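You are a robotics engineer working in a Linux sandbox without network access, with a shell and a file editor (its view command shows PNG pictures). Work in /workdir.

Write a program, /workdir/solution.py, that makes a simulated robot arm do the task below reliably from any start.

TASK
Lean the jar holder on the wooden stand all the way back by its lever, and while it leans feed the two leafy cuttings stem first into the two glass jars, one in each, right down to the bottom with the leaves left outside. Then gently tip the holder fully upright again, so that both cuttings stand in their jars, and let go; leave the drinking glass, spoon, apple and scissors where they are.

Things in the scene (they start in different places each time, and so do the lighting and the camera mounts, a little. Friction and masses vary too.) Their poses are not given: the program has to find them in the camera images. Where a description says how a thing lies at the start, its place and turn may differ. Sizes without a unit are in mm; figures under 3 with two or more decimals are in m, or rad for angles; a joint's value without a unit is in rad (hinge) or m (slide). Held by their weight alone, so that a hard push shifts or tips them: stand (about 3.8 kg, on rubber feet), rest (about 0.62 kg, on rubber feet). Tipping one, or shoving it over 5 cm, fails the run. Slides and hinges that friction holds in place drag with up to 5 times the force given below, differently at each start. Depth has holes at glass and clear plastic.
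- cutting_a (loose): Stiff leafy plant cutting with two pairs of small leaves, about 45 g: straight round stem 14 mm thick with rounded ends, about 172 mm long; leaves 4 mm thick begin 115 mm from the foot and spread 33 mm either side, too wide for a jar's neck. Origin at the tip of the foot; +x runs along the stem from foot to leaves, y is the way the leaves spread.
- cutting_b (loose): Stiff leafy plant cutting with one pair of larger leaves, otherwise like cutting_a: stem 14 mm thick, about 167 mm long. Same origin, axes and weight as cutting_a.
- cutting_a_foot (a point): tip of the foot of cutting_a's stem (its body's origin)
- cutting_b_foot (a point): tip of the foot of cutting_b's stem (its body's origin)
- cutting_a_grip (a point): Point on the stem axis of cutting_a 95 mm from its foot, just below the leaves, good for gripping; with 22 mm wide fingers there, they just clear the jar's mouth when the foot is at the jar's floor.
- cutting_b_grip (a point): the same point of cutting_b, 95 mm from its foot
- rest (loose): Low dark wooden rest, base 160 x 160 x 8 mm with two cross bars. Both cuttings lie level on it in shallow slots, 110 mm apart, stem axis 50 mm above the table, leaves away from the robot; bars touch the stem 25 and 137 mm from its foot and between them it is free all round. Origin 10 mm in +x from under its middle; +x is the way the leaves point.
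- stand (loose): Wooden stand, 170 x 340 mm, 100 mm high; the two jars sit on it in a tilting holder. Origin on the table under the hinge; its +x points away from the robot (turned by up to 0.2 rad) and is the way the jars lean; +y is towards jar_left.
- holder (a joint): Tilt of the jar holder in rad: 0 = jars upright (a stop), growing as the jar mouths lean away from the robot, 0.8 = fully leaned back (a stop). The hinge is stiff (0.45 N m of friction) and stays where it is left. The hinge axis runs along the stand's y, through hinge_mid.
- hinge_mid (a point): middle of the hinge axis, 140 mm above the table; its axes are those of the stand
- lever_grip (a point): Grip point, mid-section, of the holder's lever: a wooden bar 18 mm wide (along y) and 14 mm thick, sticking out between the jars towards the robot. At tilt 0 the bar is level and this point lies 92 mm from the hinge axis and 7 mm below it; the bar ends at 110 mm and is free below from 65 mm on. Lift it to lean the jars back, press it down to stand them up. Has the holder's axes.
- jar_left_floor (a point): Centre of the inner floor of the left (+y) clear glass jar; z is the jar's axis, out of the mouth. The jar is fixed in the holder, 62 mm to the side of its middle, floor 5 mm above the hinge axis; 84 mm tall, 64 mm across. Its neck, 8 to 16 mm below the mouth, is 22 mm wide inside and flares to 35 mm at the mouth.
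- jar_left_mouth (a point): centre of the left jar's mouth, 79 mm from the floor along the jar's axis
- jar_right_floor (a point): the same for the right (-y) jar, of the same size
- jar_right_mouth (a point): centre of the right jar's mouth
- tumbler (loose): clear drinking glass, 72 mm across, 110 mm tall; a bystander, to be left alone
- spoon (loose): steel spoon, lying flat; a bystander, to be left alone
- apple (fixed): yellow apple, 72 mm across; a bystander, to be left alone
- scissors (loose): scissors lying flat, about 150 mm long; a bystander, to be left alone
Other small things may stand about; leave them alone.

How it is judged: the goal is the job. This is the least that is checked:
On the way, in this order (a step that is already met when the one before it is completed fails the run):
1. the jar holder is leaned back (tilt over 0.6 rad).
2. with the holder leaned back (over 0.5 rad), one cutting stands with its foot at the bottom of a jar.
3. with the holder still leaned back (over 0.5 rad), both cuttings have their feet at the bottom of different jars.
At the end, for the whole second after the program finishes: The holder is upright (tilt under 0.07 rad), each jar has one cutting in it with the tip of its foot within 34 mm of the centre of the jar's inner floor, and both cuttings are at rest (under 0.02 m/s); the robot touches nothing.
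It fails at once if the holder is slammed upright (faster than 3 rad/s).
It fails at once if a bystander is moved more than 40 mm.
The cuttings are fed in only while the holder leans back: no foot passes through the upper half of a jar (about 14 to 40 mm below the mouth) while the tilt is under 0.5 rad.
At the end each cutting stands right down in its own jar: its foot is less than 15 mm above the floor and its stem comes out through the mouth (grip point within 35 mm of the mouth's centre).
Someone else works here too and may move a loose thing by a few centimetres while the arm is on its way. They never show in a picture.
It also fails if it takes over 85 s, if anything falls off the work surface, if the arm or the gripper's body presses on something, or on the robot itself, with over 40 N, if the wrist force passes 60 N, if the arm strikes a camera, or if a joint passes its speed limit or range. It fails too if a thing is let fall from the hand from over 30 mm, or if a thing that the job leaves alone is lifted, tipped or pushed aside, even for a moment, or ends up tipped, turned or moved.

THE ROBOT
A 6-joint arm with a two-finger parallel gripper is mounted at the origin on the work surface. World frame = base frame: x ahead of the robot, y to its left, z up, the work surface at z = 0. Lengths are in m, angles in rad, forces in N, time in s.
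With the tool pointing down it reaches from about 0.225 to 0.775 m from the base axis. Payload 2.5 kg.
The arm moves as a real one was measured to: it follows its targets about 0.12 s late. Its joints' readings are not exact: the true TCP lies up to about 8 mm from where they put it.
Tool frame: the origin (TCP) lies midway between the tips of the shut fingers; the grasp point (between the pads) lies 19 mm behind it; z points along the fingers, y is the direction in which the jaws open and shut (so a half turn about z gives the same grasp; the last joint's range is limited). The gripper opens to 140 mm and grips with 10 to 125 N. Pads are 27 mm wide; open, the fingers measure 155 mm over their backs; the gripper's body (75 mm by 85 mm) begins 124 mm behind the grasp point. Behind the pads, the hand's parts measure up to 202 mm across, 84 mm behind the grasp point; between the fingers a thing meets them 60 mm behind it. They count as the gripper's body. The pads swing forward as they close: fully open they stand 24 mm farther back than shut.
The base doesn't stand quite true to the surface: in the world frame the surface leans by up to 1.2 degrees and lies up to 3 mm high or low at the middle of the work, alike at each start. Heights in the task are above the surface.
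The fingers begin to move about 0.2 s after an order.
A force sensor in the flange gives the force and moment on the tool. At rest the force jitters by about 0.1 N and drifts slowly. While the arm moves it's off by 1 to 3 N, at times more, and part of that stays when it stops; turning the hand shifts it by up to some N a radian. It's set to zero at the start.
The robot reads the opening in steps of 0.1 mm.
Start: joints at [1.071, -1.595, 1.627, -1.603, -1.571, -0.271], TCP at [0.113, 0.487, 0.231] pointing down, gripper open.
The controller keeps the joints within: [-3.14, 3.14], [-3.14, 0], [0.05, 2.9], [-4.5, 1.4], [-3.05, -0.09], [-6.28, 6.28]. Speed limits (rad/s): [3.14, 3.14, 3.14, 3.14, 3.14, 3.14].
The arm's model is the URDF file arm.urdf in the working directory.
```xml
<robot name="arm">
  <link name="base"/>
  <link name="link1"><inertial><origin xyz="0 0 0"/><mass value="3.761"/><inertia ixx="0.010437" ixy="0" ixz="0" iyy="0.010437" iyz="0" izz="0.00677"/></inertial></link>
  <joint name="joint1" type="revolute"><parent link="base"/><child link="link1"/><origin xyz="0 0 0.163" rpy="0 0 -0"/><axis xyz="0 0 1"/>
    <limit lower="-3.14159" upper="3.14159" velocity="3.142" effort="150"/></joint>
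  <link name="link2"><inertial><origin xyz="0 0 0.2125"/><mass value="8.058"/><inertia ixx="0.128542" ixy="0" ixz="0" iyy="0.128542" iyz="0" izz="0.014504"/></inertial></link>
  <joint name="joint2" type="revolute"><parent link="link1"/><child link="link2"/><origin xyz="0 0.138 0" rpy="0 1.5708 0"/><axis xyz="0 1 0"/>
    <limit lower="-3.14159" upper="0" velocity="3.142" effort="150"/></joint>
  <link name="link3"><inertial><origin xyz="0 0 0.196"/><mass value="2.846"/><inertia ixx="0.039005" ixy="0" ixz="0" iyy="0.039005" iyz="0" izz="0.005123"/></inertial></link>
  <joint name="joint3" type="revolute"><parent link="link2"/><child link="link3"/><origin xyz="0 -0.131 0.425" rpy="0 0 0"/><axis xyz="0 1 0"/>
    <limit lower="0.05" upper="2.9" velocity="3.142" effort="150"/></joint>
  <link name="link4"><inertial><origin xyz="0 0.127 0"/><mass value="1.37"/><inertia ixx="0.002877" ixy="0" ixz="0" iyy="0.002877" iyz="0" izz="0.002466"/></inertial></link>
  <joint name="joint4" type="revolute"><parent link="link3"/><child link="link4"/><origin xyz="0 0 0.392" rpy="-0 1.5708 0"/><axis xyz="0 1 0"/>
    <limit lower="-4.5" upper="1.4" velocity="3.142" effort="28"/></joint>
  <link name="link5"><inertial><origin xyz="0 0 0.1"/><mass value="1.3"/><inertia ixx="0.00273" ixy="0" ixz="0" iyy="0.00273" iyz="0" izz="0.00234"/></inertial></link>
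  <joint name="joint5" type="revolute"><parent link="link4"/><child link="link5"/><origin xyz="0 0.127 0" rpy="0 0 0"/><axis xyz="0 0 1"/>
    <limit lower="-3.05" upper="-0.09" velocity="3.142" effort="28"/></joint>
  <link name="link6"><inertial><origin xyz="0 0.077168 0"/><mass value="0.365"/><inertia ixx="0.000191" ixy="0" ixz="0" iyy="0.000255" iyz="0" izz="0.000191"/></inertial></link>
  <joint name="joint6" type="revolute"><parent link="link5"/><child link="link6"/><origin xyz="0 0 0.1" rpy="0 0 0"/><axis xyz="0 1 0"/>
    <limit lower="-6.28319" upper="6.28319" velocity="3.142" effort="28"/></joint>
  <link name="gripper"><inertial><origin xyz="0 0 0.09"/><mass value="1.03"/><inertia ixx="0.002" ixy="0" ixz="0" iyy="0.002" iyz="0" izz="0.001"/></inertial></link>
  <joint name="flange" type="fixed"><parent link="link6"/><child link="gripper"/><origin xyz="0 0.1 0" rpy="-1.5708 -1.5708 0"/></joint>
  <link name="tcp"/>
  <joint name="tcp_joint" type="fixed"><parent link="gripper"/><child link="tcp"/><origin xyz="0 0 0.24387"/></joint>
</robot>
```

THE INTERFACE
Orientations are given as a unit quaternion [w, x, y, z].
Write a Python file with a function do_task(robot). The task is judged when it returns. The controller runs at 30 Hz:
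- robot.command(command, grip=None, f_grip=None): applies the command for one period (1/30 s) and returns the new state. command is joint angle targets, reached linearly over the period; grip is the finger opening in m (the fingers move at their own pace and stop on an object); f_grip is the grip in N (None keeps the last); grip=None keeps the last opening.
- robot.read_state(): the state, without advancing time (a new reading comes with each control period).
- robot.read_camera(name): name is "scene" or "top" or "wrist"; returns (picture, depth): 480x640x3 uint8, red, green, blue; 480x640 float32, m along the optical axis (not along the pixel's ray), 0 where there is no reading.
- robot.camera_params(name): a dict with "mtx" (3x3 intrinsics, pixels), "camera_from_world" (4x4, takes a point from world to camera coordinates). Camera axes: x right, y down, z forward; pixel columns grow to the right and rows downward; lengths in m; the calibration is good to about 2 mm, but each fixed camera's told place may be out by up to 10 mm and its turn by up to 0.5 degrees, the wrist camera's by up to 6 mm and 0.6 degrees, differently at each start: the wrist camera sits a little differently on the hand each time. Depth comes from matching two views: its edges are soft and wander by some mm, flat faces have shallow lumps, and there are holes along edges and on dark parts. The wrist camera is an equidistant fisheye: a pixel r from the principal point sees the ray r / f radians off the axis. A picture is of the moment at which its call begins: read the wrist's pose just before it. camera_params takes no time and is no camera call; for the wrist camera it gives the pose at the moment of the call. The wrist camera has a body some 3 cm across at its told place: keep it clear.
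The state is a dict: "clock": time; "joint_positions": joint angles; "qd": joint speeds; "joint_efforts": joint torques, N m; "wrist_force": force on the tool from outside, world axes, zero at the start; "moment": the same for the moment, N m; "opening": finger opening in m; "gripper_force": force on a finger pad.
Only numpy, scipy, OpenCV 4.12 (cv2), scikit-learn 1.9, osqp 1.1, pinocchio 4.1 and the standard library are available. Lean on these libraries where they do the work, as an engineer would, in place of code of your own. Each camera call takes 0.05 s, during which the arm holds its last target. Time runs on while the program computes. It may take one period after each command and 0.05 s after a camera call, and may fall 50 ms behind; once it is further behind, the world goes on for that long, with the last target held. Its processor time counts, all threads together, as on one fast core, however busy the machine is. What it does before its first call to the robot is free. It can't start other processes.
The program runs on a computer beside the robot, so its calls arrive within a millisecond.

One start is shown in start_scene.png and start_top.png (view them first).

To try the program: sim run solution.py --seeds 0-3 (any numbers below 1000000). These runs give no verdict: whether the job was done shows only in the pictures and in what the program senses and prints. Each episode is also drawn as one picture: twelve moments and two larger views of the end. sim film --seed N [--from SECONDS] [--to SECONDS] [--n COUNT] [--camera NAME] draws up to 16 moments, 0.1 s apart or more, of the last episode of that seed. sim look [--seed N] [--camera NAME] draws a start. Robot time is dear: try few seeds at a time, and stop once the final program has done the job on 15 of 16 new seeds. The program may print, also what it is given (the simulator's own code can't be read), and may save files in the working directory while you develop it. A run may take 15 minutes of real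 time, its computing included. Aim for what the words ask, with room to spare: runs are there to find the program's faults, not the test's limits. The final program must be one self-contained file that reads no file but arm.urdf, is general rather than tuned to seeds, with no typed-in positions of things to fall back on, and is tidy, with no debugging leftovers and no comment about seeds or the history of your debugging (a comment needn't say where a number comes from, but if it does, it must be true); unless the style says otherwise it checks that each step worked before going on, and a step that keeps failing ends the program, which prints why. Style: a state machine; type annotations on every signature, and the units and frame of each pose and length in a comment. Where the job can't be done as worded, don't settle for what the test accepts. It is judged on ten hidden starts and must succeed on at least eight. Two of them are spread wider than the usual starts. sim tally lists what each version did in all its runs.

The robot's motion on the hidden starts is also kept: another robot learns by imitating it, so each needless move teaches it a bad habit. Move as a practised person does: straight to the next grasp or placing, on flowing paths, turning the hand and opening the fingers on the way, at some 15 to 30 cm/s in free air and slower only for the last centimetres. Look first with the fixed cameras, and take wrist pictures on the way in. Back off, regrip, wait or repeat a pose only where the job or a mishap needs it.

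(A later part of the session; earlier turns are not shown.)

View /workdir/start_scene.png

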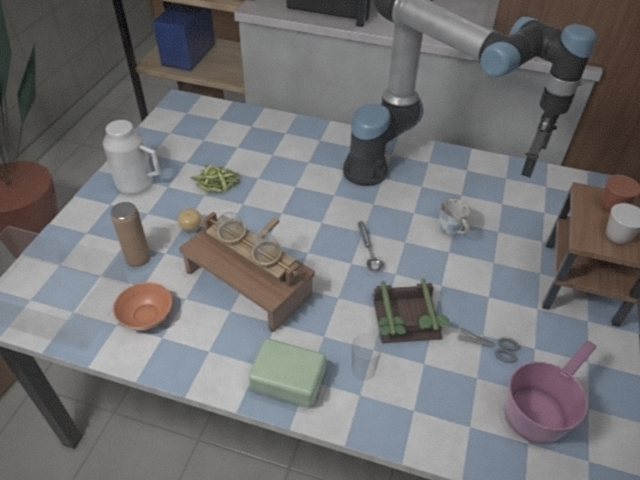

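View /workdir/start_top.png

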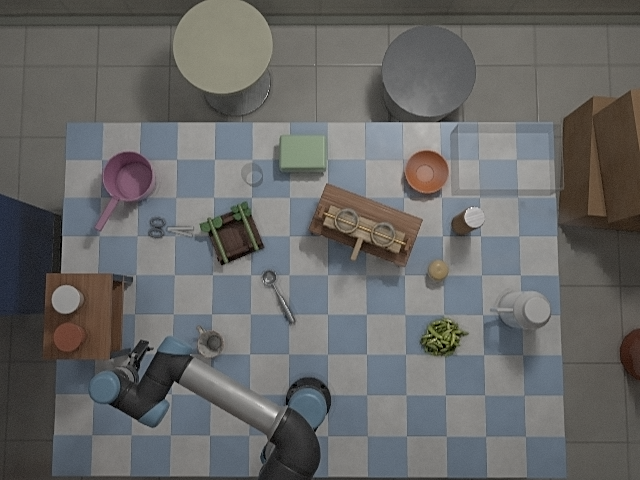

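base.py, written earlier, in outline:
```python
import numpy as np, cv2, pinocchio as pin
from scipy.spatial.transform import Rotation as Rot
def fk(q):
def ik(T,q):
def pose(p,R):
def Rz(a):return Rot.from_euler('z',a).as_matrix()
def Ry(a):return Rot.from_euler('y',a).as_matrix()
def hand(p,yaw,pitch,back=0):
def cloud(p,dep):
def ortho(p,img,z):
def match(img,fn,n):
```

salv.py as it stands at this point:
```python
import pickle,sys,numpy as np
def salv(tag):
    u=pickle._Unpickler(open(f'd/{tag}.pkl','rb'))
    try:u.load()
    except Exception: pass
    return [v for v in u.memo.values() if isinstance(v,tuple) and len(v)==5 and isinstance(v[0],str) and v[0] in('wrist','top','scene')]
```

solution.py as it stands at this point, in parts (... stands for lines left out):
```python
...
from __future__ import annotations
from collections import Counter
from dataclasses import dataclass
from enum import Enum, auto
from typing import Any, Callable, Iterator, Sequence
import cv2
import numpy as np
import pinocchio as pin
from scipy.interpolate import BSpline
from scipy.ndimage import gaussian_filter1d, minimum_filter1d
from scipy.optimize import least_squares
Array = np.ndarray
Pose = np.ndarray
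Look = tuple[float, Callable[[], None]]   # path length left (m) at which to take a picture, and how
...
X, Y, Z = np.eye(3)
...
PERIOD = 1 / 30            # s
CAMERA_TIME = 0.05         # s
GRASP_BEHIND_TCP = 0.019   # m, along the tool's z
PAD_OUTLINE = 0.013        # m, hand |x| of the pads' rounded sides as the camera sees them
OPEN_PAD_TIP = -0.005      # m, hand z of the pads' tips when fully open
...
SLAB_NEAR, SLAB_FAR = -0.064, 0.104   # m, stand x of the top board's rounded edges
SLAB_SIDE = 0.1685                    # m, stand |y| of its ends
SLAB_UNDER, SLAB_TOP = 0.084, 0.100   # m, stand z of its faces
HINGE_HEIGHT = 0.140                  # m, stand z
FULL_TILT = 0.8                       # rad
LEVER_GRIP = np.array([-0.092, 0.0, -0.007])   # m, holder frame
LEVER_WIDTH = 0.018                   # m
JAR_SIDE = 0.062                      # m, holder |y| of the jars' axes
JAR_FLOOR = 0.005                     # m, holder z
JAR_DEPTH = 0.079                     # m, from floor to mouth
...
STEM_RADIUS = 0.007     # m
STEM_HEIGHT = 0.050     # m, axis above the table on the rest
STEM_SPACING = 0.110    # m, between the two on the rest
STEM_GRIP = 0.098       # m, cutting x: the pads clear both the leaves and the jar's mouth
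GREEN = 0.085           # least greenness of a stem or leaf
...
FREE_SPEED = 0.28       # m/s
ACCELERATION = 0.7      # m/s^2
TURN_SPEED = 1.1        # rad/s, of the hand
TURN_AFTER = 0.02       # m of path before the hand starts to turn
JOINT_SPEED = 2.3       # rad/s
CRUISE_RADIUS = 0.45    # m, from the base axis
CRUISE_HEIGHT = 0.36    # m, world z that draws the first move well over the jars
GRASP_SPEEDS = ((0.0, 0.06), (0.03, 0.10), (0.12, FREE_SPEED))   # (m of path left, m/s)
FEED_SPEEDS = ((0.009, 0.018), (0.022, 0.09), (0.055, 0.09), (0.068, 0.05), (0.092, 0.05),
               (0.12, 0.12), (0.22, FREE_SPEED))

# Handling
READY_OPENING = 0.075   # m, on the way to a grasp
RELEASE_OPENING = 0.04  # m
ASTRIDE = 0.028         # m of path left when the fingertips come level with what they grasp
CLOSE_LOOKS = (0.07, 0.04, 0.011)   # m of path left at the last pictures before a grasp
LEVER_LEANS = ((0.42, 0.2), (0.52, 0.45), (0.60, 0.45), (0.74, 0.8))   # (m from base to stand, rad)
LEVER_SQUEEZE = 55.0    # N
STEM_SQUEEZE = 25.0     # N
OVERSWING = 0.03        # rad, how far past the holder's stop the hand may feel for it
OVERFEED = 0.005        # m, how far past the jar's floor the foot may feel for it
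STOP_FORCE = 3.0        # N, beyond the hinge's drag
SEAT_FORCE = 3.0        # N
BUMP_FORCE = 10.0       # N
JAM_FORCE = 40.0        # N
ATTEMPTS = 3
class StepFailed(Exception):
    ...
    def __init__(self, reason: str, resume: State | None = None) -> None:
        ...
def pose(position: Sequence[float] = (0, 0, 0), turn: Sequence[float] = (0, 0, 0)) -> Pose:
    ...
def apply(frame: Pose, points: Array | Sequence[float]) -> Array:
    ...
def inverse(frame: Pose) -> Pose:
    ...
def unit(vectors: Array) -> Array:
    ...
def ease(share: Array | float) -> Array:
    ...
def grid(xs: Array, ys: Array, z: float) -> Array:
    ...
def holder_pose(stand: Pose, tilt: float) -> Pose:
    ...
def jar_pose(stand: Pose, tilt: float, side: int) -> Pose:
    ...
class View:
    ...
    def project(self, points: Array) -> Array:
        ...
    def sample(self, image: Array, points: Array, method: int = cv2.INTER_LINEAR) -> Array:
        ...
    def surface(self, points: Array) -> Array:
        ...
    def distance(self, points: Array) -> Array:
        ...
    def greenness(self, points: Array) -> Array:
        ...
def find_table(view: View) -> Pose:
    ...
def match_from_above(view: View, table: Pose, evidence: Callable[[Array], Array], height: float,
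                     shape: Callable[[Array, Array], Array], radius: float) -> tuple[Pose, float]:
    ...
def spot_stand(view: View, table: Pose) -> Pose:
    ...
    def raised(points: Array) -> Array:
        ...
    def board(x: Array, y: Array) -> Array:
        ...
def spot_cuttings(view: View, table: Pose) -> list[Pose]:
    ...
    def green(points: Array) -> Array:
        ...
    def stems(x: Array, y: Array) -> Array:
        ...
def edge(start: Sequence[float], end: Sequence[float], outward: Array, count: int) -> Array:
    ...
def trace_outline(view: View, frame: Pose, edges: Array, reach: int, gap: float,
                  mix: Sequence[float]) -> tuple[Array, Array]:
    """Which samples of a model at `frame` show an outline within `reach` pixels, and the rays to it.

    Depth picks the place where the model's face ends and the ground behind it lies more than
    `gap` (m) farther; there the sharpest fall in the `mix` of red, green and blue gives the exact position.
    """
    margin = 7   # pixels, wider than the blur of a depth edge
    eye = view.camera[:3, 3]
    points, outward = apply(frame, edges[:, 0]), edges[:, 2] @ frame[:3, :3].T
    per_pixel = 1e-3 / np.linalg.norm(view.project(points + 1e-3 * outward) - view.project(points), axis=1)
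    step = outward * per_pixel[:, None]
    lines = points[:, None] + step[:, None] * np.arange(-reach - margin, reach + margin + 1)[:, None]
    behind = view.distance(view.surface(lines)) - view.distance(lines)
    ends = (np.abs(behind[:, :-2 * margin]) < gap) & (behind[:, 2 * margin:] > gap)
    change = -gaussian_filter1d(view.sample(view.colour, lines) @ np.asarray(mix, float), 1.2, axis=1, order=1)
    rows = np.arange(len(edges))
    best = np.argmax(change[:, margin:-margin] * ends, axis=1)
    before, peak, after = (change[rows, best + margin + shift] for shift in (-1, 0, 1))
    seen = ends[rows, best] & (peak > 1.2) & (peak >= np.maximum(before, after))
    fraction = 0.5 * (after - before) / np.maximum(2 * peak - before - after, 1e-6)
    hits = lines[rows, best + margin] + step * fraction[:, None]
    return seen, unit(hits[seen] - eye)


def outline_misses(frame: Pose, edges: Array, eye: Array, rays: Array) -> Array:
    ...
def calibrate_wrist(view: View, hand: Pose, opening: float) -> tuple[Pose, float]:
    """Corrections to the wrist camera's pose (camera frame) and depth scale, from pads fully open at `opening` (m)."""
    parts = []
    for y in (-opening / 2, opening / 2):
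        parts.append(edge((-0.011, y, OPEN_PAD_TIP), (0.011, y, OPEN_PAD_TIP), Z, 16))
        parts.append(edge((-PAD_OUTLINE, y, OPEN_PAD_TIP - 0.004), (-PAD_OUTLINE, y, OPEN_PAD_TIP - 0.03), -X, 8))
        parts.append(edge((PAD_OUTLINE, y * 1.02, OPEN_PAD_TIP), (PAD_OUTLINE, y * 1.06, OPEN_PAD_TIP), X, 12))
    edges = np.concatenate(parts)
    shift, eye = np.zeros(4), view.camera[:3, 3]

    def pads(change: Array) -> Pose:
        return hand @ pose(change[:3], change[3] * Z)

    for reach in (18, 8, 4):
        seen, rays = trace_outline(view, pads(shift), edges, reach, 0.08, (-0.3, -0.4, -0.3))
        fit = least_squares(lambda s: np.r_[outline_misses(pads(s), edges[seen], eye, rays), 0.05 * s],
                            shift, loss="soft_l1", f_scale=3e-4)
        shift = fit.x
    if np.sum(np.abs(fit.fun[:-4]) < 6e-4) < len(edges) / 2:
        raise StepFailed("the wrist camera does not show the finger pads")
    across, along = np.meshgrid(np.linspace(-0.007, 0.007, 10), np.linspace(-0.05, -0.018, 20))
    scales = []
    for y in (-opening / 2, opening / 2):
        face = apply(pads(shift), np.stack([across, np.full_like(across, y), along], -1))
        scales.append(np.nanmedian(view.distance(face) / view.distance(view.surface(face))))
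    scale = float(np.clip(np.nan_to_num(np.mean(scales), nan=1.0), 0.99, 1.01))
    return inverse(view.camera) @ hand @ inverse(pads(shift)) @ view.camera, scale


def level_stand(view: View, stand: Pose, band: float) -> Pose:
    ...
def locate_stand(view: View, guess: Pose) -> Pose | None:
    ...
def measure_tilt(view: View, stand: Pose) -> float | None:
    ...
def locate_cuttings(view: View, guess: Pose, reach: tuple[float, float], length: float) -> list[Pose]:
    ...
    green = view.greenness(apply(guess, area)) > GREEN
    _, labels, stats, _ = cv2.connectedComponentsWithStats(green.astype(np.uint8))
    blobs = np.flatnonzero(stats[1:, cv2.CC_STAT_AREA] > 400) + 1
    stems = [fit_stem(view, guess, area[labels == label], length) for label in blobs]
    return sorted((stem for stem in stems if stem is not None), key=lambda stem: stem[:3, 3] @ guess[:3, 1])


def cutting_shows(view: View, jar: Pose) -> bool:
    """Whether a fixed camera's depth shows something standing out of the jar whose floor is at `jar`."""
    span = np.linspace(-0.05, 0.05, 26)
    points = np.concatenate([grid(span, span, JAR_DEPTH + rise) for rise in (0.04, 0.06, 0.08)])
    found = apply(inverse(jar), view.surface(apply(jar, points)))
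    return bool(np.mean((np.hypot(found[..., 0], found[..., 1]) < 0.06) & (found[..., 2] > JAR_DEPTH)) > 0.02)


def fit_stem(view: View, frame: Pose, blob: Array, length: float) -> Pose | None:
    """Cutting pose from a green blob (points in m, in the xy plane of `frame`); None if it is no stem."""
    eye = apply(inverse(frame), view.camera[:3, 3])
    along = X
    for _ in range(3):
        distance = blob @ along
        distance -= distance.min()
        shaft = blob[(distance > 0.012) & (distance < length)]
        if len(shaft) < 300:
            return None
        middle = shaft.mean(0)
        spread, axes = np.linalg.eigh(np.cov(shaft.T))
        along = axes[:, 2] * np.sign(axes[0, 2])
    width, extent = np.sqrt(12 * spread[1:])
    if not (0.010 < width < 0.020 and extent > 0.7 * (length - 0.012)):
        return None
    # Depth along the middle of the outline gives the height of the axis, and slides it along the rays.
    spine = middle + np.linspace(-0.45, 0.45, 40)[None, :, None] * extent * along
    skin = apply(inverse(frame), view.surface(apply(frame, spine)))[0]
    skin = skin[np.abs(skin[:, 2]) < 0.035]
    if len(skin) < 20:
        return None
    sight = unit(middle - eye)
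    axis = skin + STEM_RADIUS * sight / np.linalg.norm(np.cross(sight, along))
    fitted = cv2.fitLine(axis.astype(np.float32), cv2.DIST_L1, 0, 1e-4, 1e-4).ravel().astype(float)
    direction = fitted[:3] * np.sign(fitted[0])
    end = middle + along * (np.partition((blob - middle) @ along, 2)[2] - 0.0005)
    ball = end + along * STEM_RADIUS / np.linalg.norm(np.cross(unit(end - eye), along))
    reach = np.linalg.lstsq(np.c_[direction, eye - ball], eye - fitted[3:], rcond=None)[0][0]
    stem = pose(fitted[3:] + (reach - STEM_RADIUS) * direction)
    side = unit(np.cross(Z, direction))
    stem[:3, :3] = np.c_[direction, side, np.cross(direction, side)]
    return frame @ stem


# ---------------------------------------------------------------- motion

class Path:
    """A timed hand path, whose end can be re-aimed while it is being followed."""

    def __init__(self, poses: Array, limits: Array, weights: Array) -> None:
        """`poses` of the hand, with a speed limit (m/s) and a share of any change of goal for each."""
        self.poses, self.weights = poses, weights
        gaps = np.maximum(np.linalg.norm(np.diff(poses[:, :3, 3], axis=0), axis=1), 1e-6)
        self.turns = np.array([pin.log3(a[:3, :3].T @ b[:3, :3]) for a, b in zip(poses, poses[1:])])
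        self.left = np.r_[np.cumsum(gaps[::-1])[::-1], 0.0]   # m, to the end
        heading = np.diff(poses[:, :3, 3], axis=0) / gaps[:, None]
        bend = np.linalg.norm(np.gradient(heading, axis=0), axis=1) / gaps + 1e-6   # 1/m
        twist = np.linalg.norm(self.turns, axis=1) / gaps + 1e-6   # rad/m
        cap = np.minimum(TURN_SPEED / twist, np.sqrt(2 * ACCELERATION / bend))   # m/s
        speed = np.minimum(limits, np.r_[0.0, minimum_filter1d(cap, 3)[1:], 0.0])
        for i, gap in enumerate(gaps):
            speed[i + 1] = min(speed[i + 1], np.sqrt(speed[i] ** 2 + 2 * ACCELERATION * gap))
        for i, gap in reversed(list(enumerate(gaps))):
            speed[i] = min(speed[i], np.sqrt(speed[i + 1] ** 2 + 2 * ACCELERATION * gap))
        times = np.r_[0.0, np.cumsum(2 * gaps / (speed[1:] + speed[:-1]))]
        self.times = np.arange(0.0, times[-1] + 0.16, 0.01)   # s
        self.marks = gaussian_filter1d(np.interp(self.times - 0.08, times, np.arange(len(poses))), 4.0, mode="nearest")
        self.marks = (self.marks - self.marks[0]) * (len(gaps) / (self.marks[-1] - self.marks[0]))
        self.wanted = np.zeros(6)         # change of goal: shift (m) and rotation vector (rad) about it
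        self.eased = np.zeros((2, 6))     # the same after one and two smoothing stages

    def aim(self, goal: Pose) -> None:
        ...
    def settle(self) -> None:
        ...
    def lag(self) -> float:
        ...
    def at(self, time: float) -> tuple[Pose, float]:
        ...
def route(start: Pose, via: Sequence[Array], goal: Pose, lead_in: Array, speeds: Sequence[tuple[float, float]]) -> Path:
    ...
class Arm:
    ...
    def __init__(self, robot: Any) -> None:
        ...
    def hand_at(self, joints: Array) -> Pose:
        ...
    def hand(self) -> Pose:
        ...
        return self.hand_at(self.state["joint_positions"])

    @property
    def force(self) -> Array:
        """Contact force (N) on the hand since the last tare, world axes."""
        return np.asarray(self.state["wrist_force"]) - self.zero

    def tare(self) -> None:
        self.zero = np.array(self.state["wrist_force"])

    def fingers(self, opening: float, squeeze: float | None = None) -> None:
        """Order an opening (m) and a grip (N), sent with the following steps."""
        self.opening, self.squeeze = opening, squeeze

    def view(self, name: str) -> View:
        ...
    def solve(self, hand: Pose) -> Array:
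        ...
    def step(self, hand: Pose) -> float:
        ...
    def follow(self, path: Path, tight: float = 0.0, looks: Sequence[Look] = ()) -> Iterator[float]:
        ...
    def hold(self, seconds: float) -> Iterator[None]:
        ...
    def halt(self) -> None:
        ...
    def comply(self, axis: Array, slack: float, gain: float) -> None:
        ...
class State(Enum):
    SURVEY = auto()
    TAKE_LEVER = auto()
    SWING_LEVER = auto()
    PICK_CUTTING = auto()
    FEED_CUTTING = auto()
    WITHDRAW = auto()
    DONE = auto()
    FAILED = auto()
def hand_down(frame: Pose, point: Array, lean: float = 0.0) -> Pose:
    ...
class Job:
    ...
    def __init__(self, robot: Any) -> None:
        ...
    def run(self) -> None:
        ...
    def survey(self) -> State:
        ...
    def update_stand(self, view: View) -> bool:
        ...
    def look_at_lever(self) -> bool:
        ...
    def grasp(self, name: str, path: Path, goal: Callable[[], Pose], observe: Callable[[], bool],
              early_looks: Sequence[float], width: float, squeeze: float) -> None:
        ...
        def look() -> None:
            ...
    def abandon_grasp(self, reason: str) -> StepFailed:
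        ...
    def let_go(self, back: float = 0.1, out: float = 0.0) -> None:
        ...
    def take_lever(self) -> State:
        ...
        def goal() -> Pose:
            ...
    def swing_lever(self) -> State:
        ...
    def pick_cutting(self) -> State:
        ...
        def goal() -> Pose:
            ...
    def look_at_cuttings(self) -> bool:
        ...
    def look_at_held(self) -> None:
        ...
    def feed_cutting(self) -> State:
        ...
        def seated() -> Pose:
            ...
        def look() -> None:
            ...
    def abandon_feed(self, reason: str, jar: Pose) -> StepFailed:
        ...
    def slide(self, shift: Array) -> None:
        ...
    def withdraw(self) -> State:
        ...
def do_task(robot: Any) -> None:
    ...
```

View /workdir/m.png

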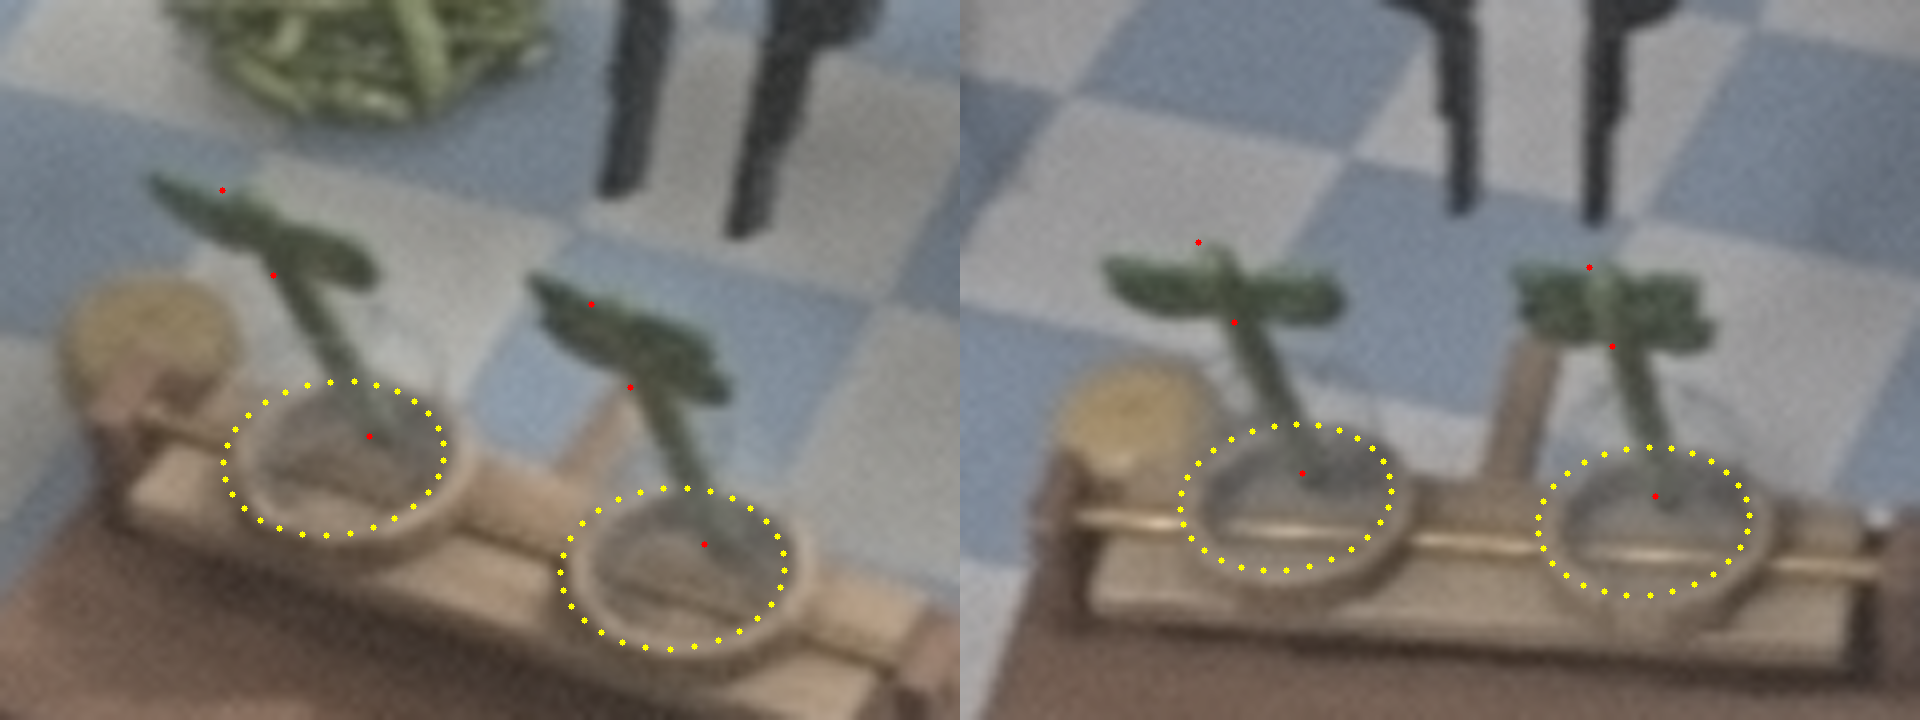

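```bash
cd /workdir; python3 - <<'E'
exec(open('ed.py').read())
i=s.index("def cutting_shows");j=s.index("def fit_stem");blk=s[i:j];s=s[:i]+s[j:]
rep("# ---------------------------------------------------------------- motion",blk+"# ---------------------------------------------------------------- motion")
rep("    across, along = np.meshgrid(np.linspace(-0.007, 0.007, 10), np.linspace(-0.05, -0.018, 20))","    # The outline alone has fixed the pads' distance, so the depth read on their faces shows its scale.\n    across, along = np.meshgrid(np.linspace(-0.007, 0.007, 10), np.linspace(-0.05, -0.018, 20))   # m, hand x and z")
rep("    shift, eye = np.zeros(4), view.camera[:3, 3]\n","    eye = view.camera[:3, 3]\n    shift = np.zeros(4)   # where the pads appear in the hand frame: offset (m) and turn about z (rad)\n")
rep("        for i, gap in enumerate(gaps):","        for i, gap in enumerate(gaps):")
rep("        self.marks = gaussian_filter1d(","        # Position along `poses` at each of the times, smoothed to round off changes of acceleration.\n        self.marks = gaussian_filter1d(")
rep("(0.12, 0.12), (0.22, FREE_SPEED))","(0.12, 0.12), (0.22, FREE_SPEED))   # the same; slow through the neck and onto the floor")
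rep("    def tare(self) -> None:\n",'    def tare(self) -> None:\n        """Take the present force reading as free of contact."""\n')
save()
E
python3 mk.py; python3 - <<'E'
exec(open('t4.py').read().split('rng=')[0])
import solution as S_,glob,ast
from base import fk
ls=S_.least_squares;R=[]
def spy(*a,**k): r=ls(*a,**k);R.append(r);return r
S_.least_squares=spy
for f in glob.glob('d/[0-9]*.pkl'):
    p=pickle.load(open(f,'rb'))[0][1];calibrate_wrist(V(*p[2:]),fk(p[1]['joint_positions'])@pose(-.019*Z),.14);print(int((abs(R[-1].fun[:-4])<6e-4).sum()),end=' ')
print('of 72')
for n in ast.walk(ast.parse(open('solution.py').read())):
    if isinstance(n,ast.FunctionDef) and (n.returns is None or any(a.annotation is None and a.arg!='self' for a in n.args.args)): print('unannotated',n.name)
E
grep -n "dbg\|seed" solution.py; awk 'length>120' solution.py; md5sum solution.py; sim run solution.py --seeds 100-107 | grep -v drawn
```

```text
71 70 68 71 70 71 71 66 64 of 72
6f51bcd29cd123ddf642366e851ff018  solution.py
seed 100: ran (30.07 s)
  peaks (forces smoothed over 0.04 s; joint_speed as a share of its limit): {'wrist_N': 16.61, 'joint_speed': 0.7}
  printed:
    Both cuttings stand in the upright jars.
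seed 101: ran (31.93 s)
  peaks (forces smoothed over 0.04 s; joint_speed as a share of its limit): {'wrist_N': 14.82, 'joint_speed': 0.63}
  printed:
    Both cuttings stand in the upright jars.
seed 102: ran (29.9 s)
  peaks (forces smoothed over 0.04 s; joint_speed as a share of its limit): {'wrist_N': 20.17, 'joint_speed': 0.72}; upsets: ['stand was moved 26 mm at 3.0 s']
  printed:
    Both cuttings stand in the upright jars.
seed 103: ran (32.47 s)
  peaks (forces smoothed over 0.04 s; joint_speed as a share of its limit): {'wrist_N': 24.36, 'joint_speed': 0.73}; upsets: ['stand was moved 18 mm at 3.3 s']
  printed:
    Both cuttings stand in the upright jars.
seed 104: ran (29.3 s)
  peaks (forces smoothed over 0.04 s; joint_speed as a share of its limit): {'wrist_N': 20.47, 'joint_speed': 0.72}
  printed:
    Both cuttings stand in the upright jars.
seed 105: ran (31.67 s)
  peaks (forces smoothed over 0.04 s; joint_speed as a share of its limit): {'wrist_N': 15.48, 'joint_speed': 0.63}; upsets: ['stand was moved 29 mm at 3.2 s']
  printed:
    Both cuttings stand in the upright jars.
seed 106: ran (30.9 s)
  peaks (forces smoothed over 0.04 s; joint_speed as a share of its limit): {'wrist_N': 16.42, 'joint_speed': 0.69}
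  printed:
    Both cuttings stand in the upright jars.
seed 107: ran (32.13 s)
  peaks (forces smoothed over 0.04 s; joint_speed as a share of its limit): {'wrist_N': 13.88, 'joint_speed': 0.61}
  printed:
    Both cuttings stand in the upright jars.
8 run
```

```bash
cd /workdir; sim run solution.py --seeds 108-115 | grep -v drawn; python3 - <<'E'
import cv2,glob,os,numpy as np
t=[]
for s in range(100,116):
    f=max(glob.glob(f'pics/film_*_{s}.png'),key=os.path.getmtime);im=cv2.imread(f)[675:,600:][90:330,110:480]
    im=cv2.resize(im,None,fx=1.3,fy=1.3,interpolation=cv2.INTER_CUBIC);cv2.putText(im,str(s),(5,22),0,.7,(0,255,255),2);t.append(im)
cv2.imwrite('m.png',np.vstack([np.hstack(t[i:i+4]) for i in range(0,16,4)]))
E
sim tally
```

View /workdir/m.png

```text
seed 108: ran (31.3 s)
  peaks (forces smoothed over 0.04 s; joint_speed as a share of its limit): {'wrist_N': 18.61, 'joint_speed': 0.66}; upsets: ['stand was moved 27 mm at 3.2 s']
  printed:
    Both cuttings stand in the upright jars.
seed 109: ran (32.73 s)
  peaks (forces smoothed over 0.04 s; joint_speed as a share of its limit): {'wrist_N': 14.64, 'joint_speed': 0.6}
  printed:
    Both cuttings stand in the upright jars.
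seed 110: ran (29.6 s)
  peaks (forces smoothed over 0.04 s; joint_speed as a share of its limit): {'wrist_N': 22.3, 'joint_speed': 0.72}
  printed:
    Both cuttings stand in the upright jars.
seed 111: ran (29.93 s)
  peaks (forces smoothed over 0.04 s; joint_speed as a share of its limit): {'wrist_N': 16.15, 'joint_speed': 0.66}
  printed:
    Both cuttings stand in the upright jars.
seed 112: ran (29.57 s)
  peaks (forces smoothed over 0.04 s; joint_speed as a share of its limit): {'wrist_N': 13.4, 'joint_speed': 0.63}
  printed:
    Both cuttings stand in the upright jars.
seed 113: ran (32.5 s)
  peaks (forces smoothed over 0.04 s; joint_speed as a share of its limit): {'wrist_N': 15.77, 'joint_speed': 0.64}
  printed:
    Both cuttings stand in the upright jars.
seed 114: ran (31.87 s)
  peaks (forces smoothed over 0.04 s; joint_speed as a share of its limit): {'wrist_N': 16.79, 'joint_speed': 0.62}
  printed:
    Both cuttings stand in the upright jars.
seed 115: ran (31.9 s)
  peaks (forces smoothed over 0.04 s; joint_speed as a share of its limit): {'wrist_N': 16.48, 'joint_speed': 0.61}
  printed:
    Both cuttings stand in the upright jars.
8 run
version 1, cap.py: 4 runs, on seeds 0-3; peak wrist force 0 N, highest fall 0 mm, largest shift of a thing to be left alone 0 mm
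version 2, ex1.py: 1 runs, on seeds 1; peak wrist force 2 N, highest fall 0 mm, largest shift of a thing to be left alone 0 mm
version 3, dev.py: 1 runs, on seeds 1; peak wrist force 43 N, highest fall 1 mm, largest shift of a thing to be left alone 0 mm
version 4, dev.py: 4 runs, on seeds 0,2-4; peak wrist force 20 N, highest fall 1 mm, largest shift of a thing to be left alone 0 mm
version 5, dev.py: 4 runs, on seeds 2-5; peak wrist force 19 N, highest fall 2 mm, largest shift of a thing to be left alone 0 mm
version 6, dev.py: 6 runs, on seeds 10-15; peak wrist force 27 N, highest fall 2 mm, largest shift of a thing to be left alone 0 mm
version 7, fault.py: 1 runs, on seeds 11; peak wrist force 14 N, highest fall 0 mm, largest shift of a thing to be left alone 0 mm
version 8, dev.py: 2 runs, on seeds 10,14; peak wrist force 20 N, highest fall 1 mm, largest shift of a thing to be left alone 0 mm
version 9, solution.py as it stands: 16 runs, on seeds 100-115; peak wrist force 24 N, highest fall 3 mm, largest shift of a thing to be left alone 0 mm
```

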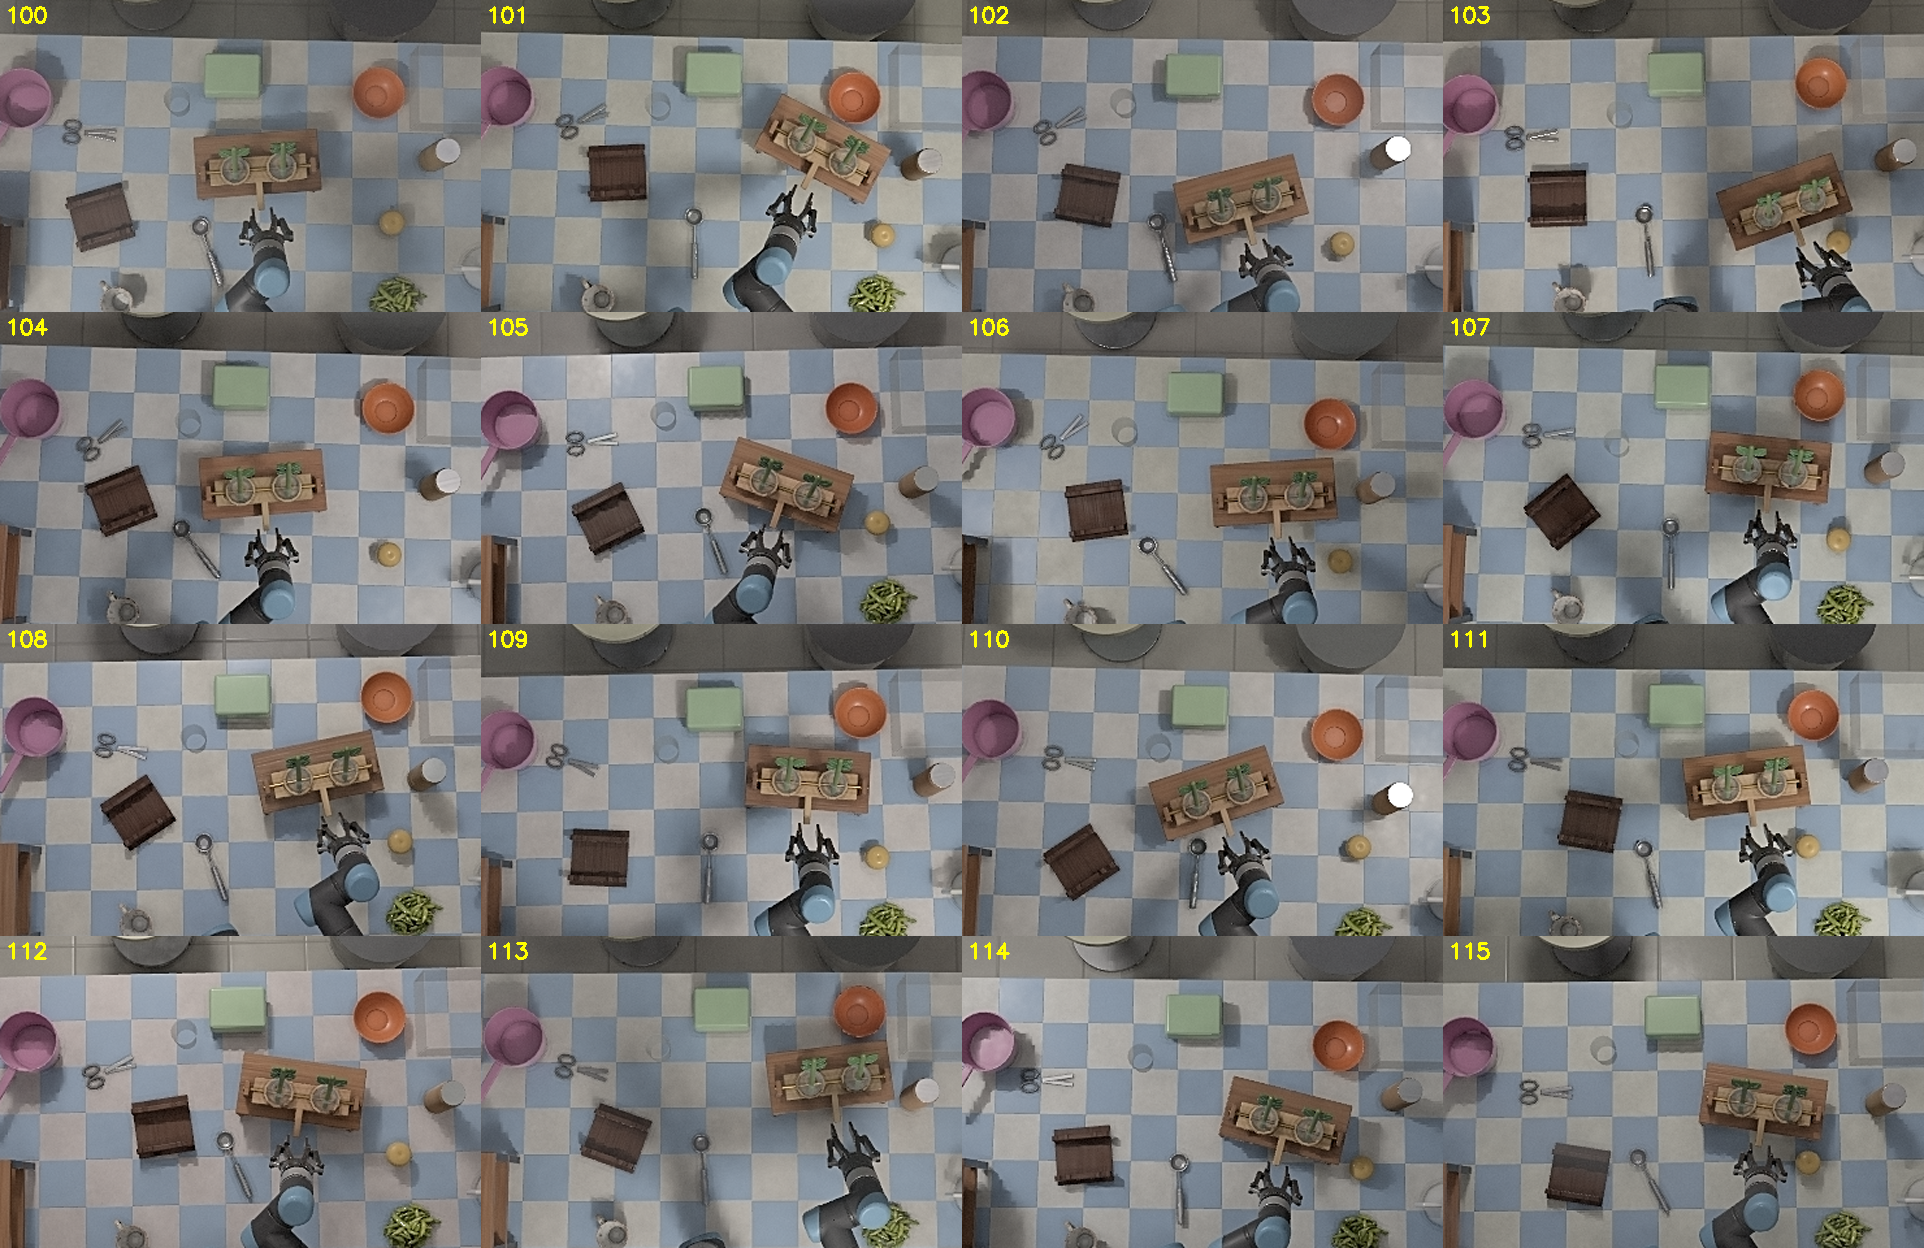

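```bash
cd /workdir; python3 - <<'E'
exec(open('t4.py').read().split('rng=')[0])
for tag in ('608_470','941_656','204_440'):
    P,S,m,L=pickle.load(open(f'd/{tag}.pkl','rb'));l=[l for l in L if l[1]=='cutting' and len(l)==4][0];c=l[2];y0=np.arctan2(c[1,0],c[0,0]);mid=apply(c,[.085,.055,0])*[1,1,0]
    w=[p for p in P if abs(p[1]['clock']-l[0])<.01][0];out=[]
    for yaw in (-1.15,-1.05,-.9,.9,1.05,1.15):
        G=pose(mid,(yaw-y0)*Z)@pose(-mid);top=V(*P[0][2:],fish=False);top.camera=G@top.camera;v=V(*w[2:],c=m);v.camera=G@v.camera
        try:
            g=spot_cuttings(top,find_table(top))[0];r=locate_cuttings(v,g,(.09,.17),.085);out.append((yaw,len(r),round(1e3*np.linalg.norm(r[0][:3,3]-(G@c)[:3,3]),1).item() if r else None))
        except StepFailed as e: out.append((yaw,'fail'))
    print(out)
E
mkdir -p scratch; mv base.py cap.py dev.py dry*.py ed.py ex1.py fault.py join.py meas.py mk.py p[123].py pick.py salv.py sheet.py spd.py src.py summ.py t*.py u.py m*.png out*.txt d scratch/; md5sum solution.py; ls
```

```text
[(-1.15, 2, 1.6), (-1.05, 2, 1.6), (-0.9, 2, 1.8), (0.9, 2, 1.8), (1.05, 2, 1.6), (1.15, 2, 1.8)]
[(-1.15, 2, 1.0), (-1.05, 2, 1.2), (-0.9, 2, 0.6), (0.9, 2, 0.3), (1.05, 2, 1.7), (1.15, 2, 0.2)]
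[(-1.15, 2, 2.6), (-1.05, 2, 2.8), (-0.9, 2, 2.6), (0.9, 2, 2.8), (1.05, 2, 2.6), (1.15, 2, 2.7)]
6f51bcd29cd123ddf642366e851ff018  solution.py
arm.urdf
pics
scratch
solution.py
start_scene.png
start_top.png
```

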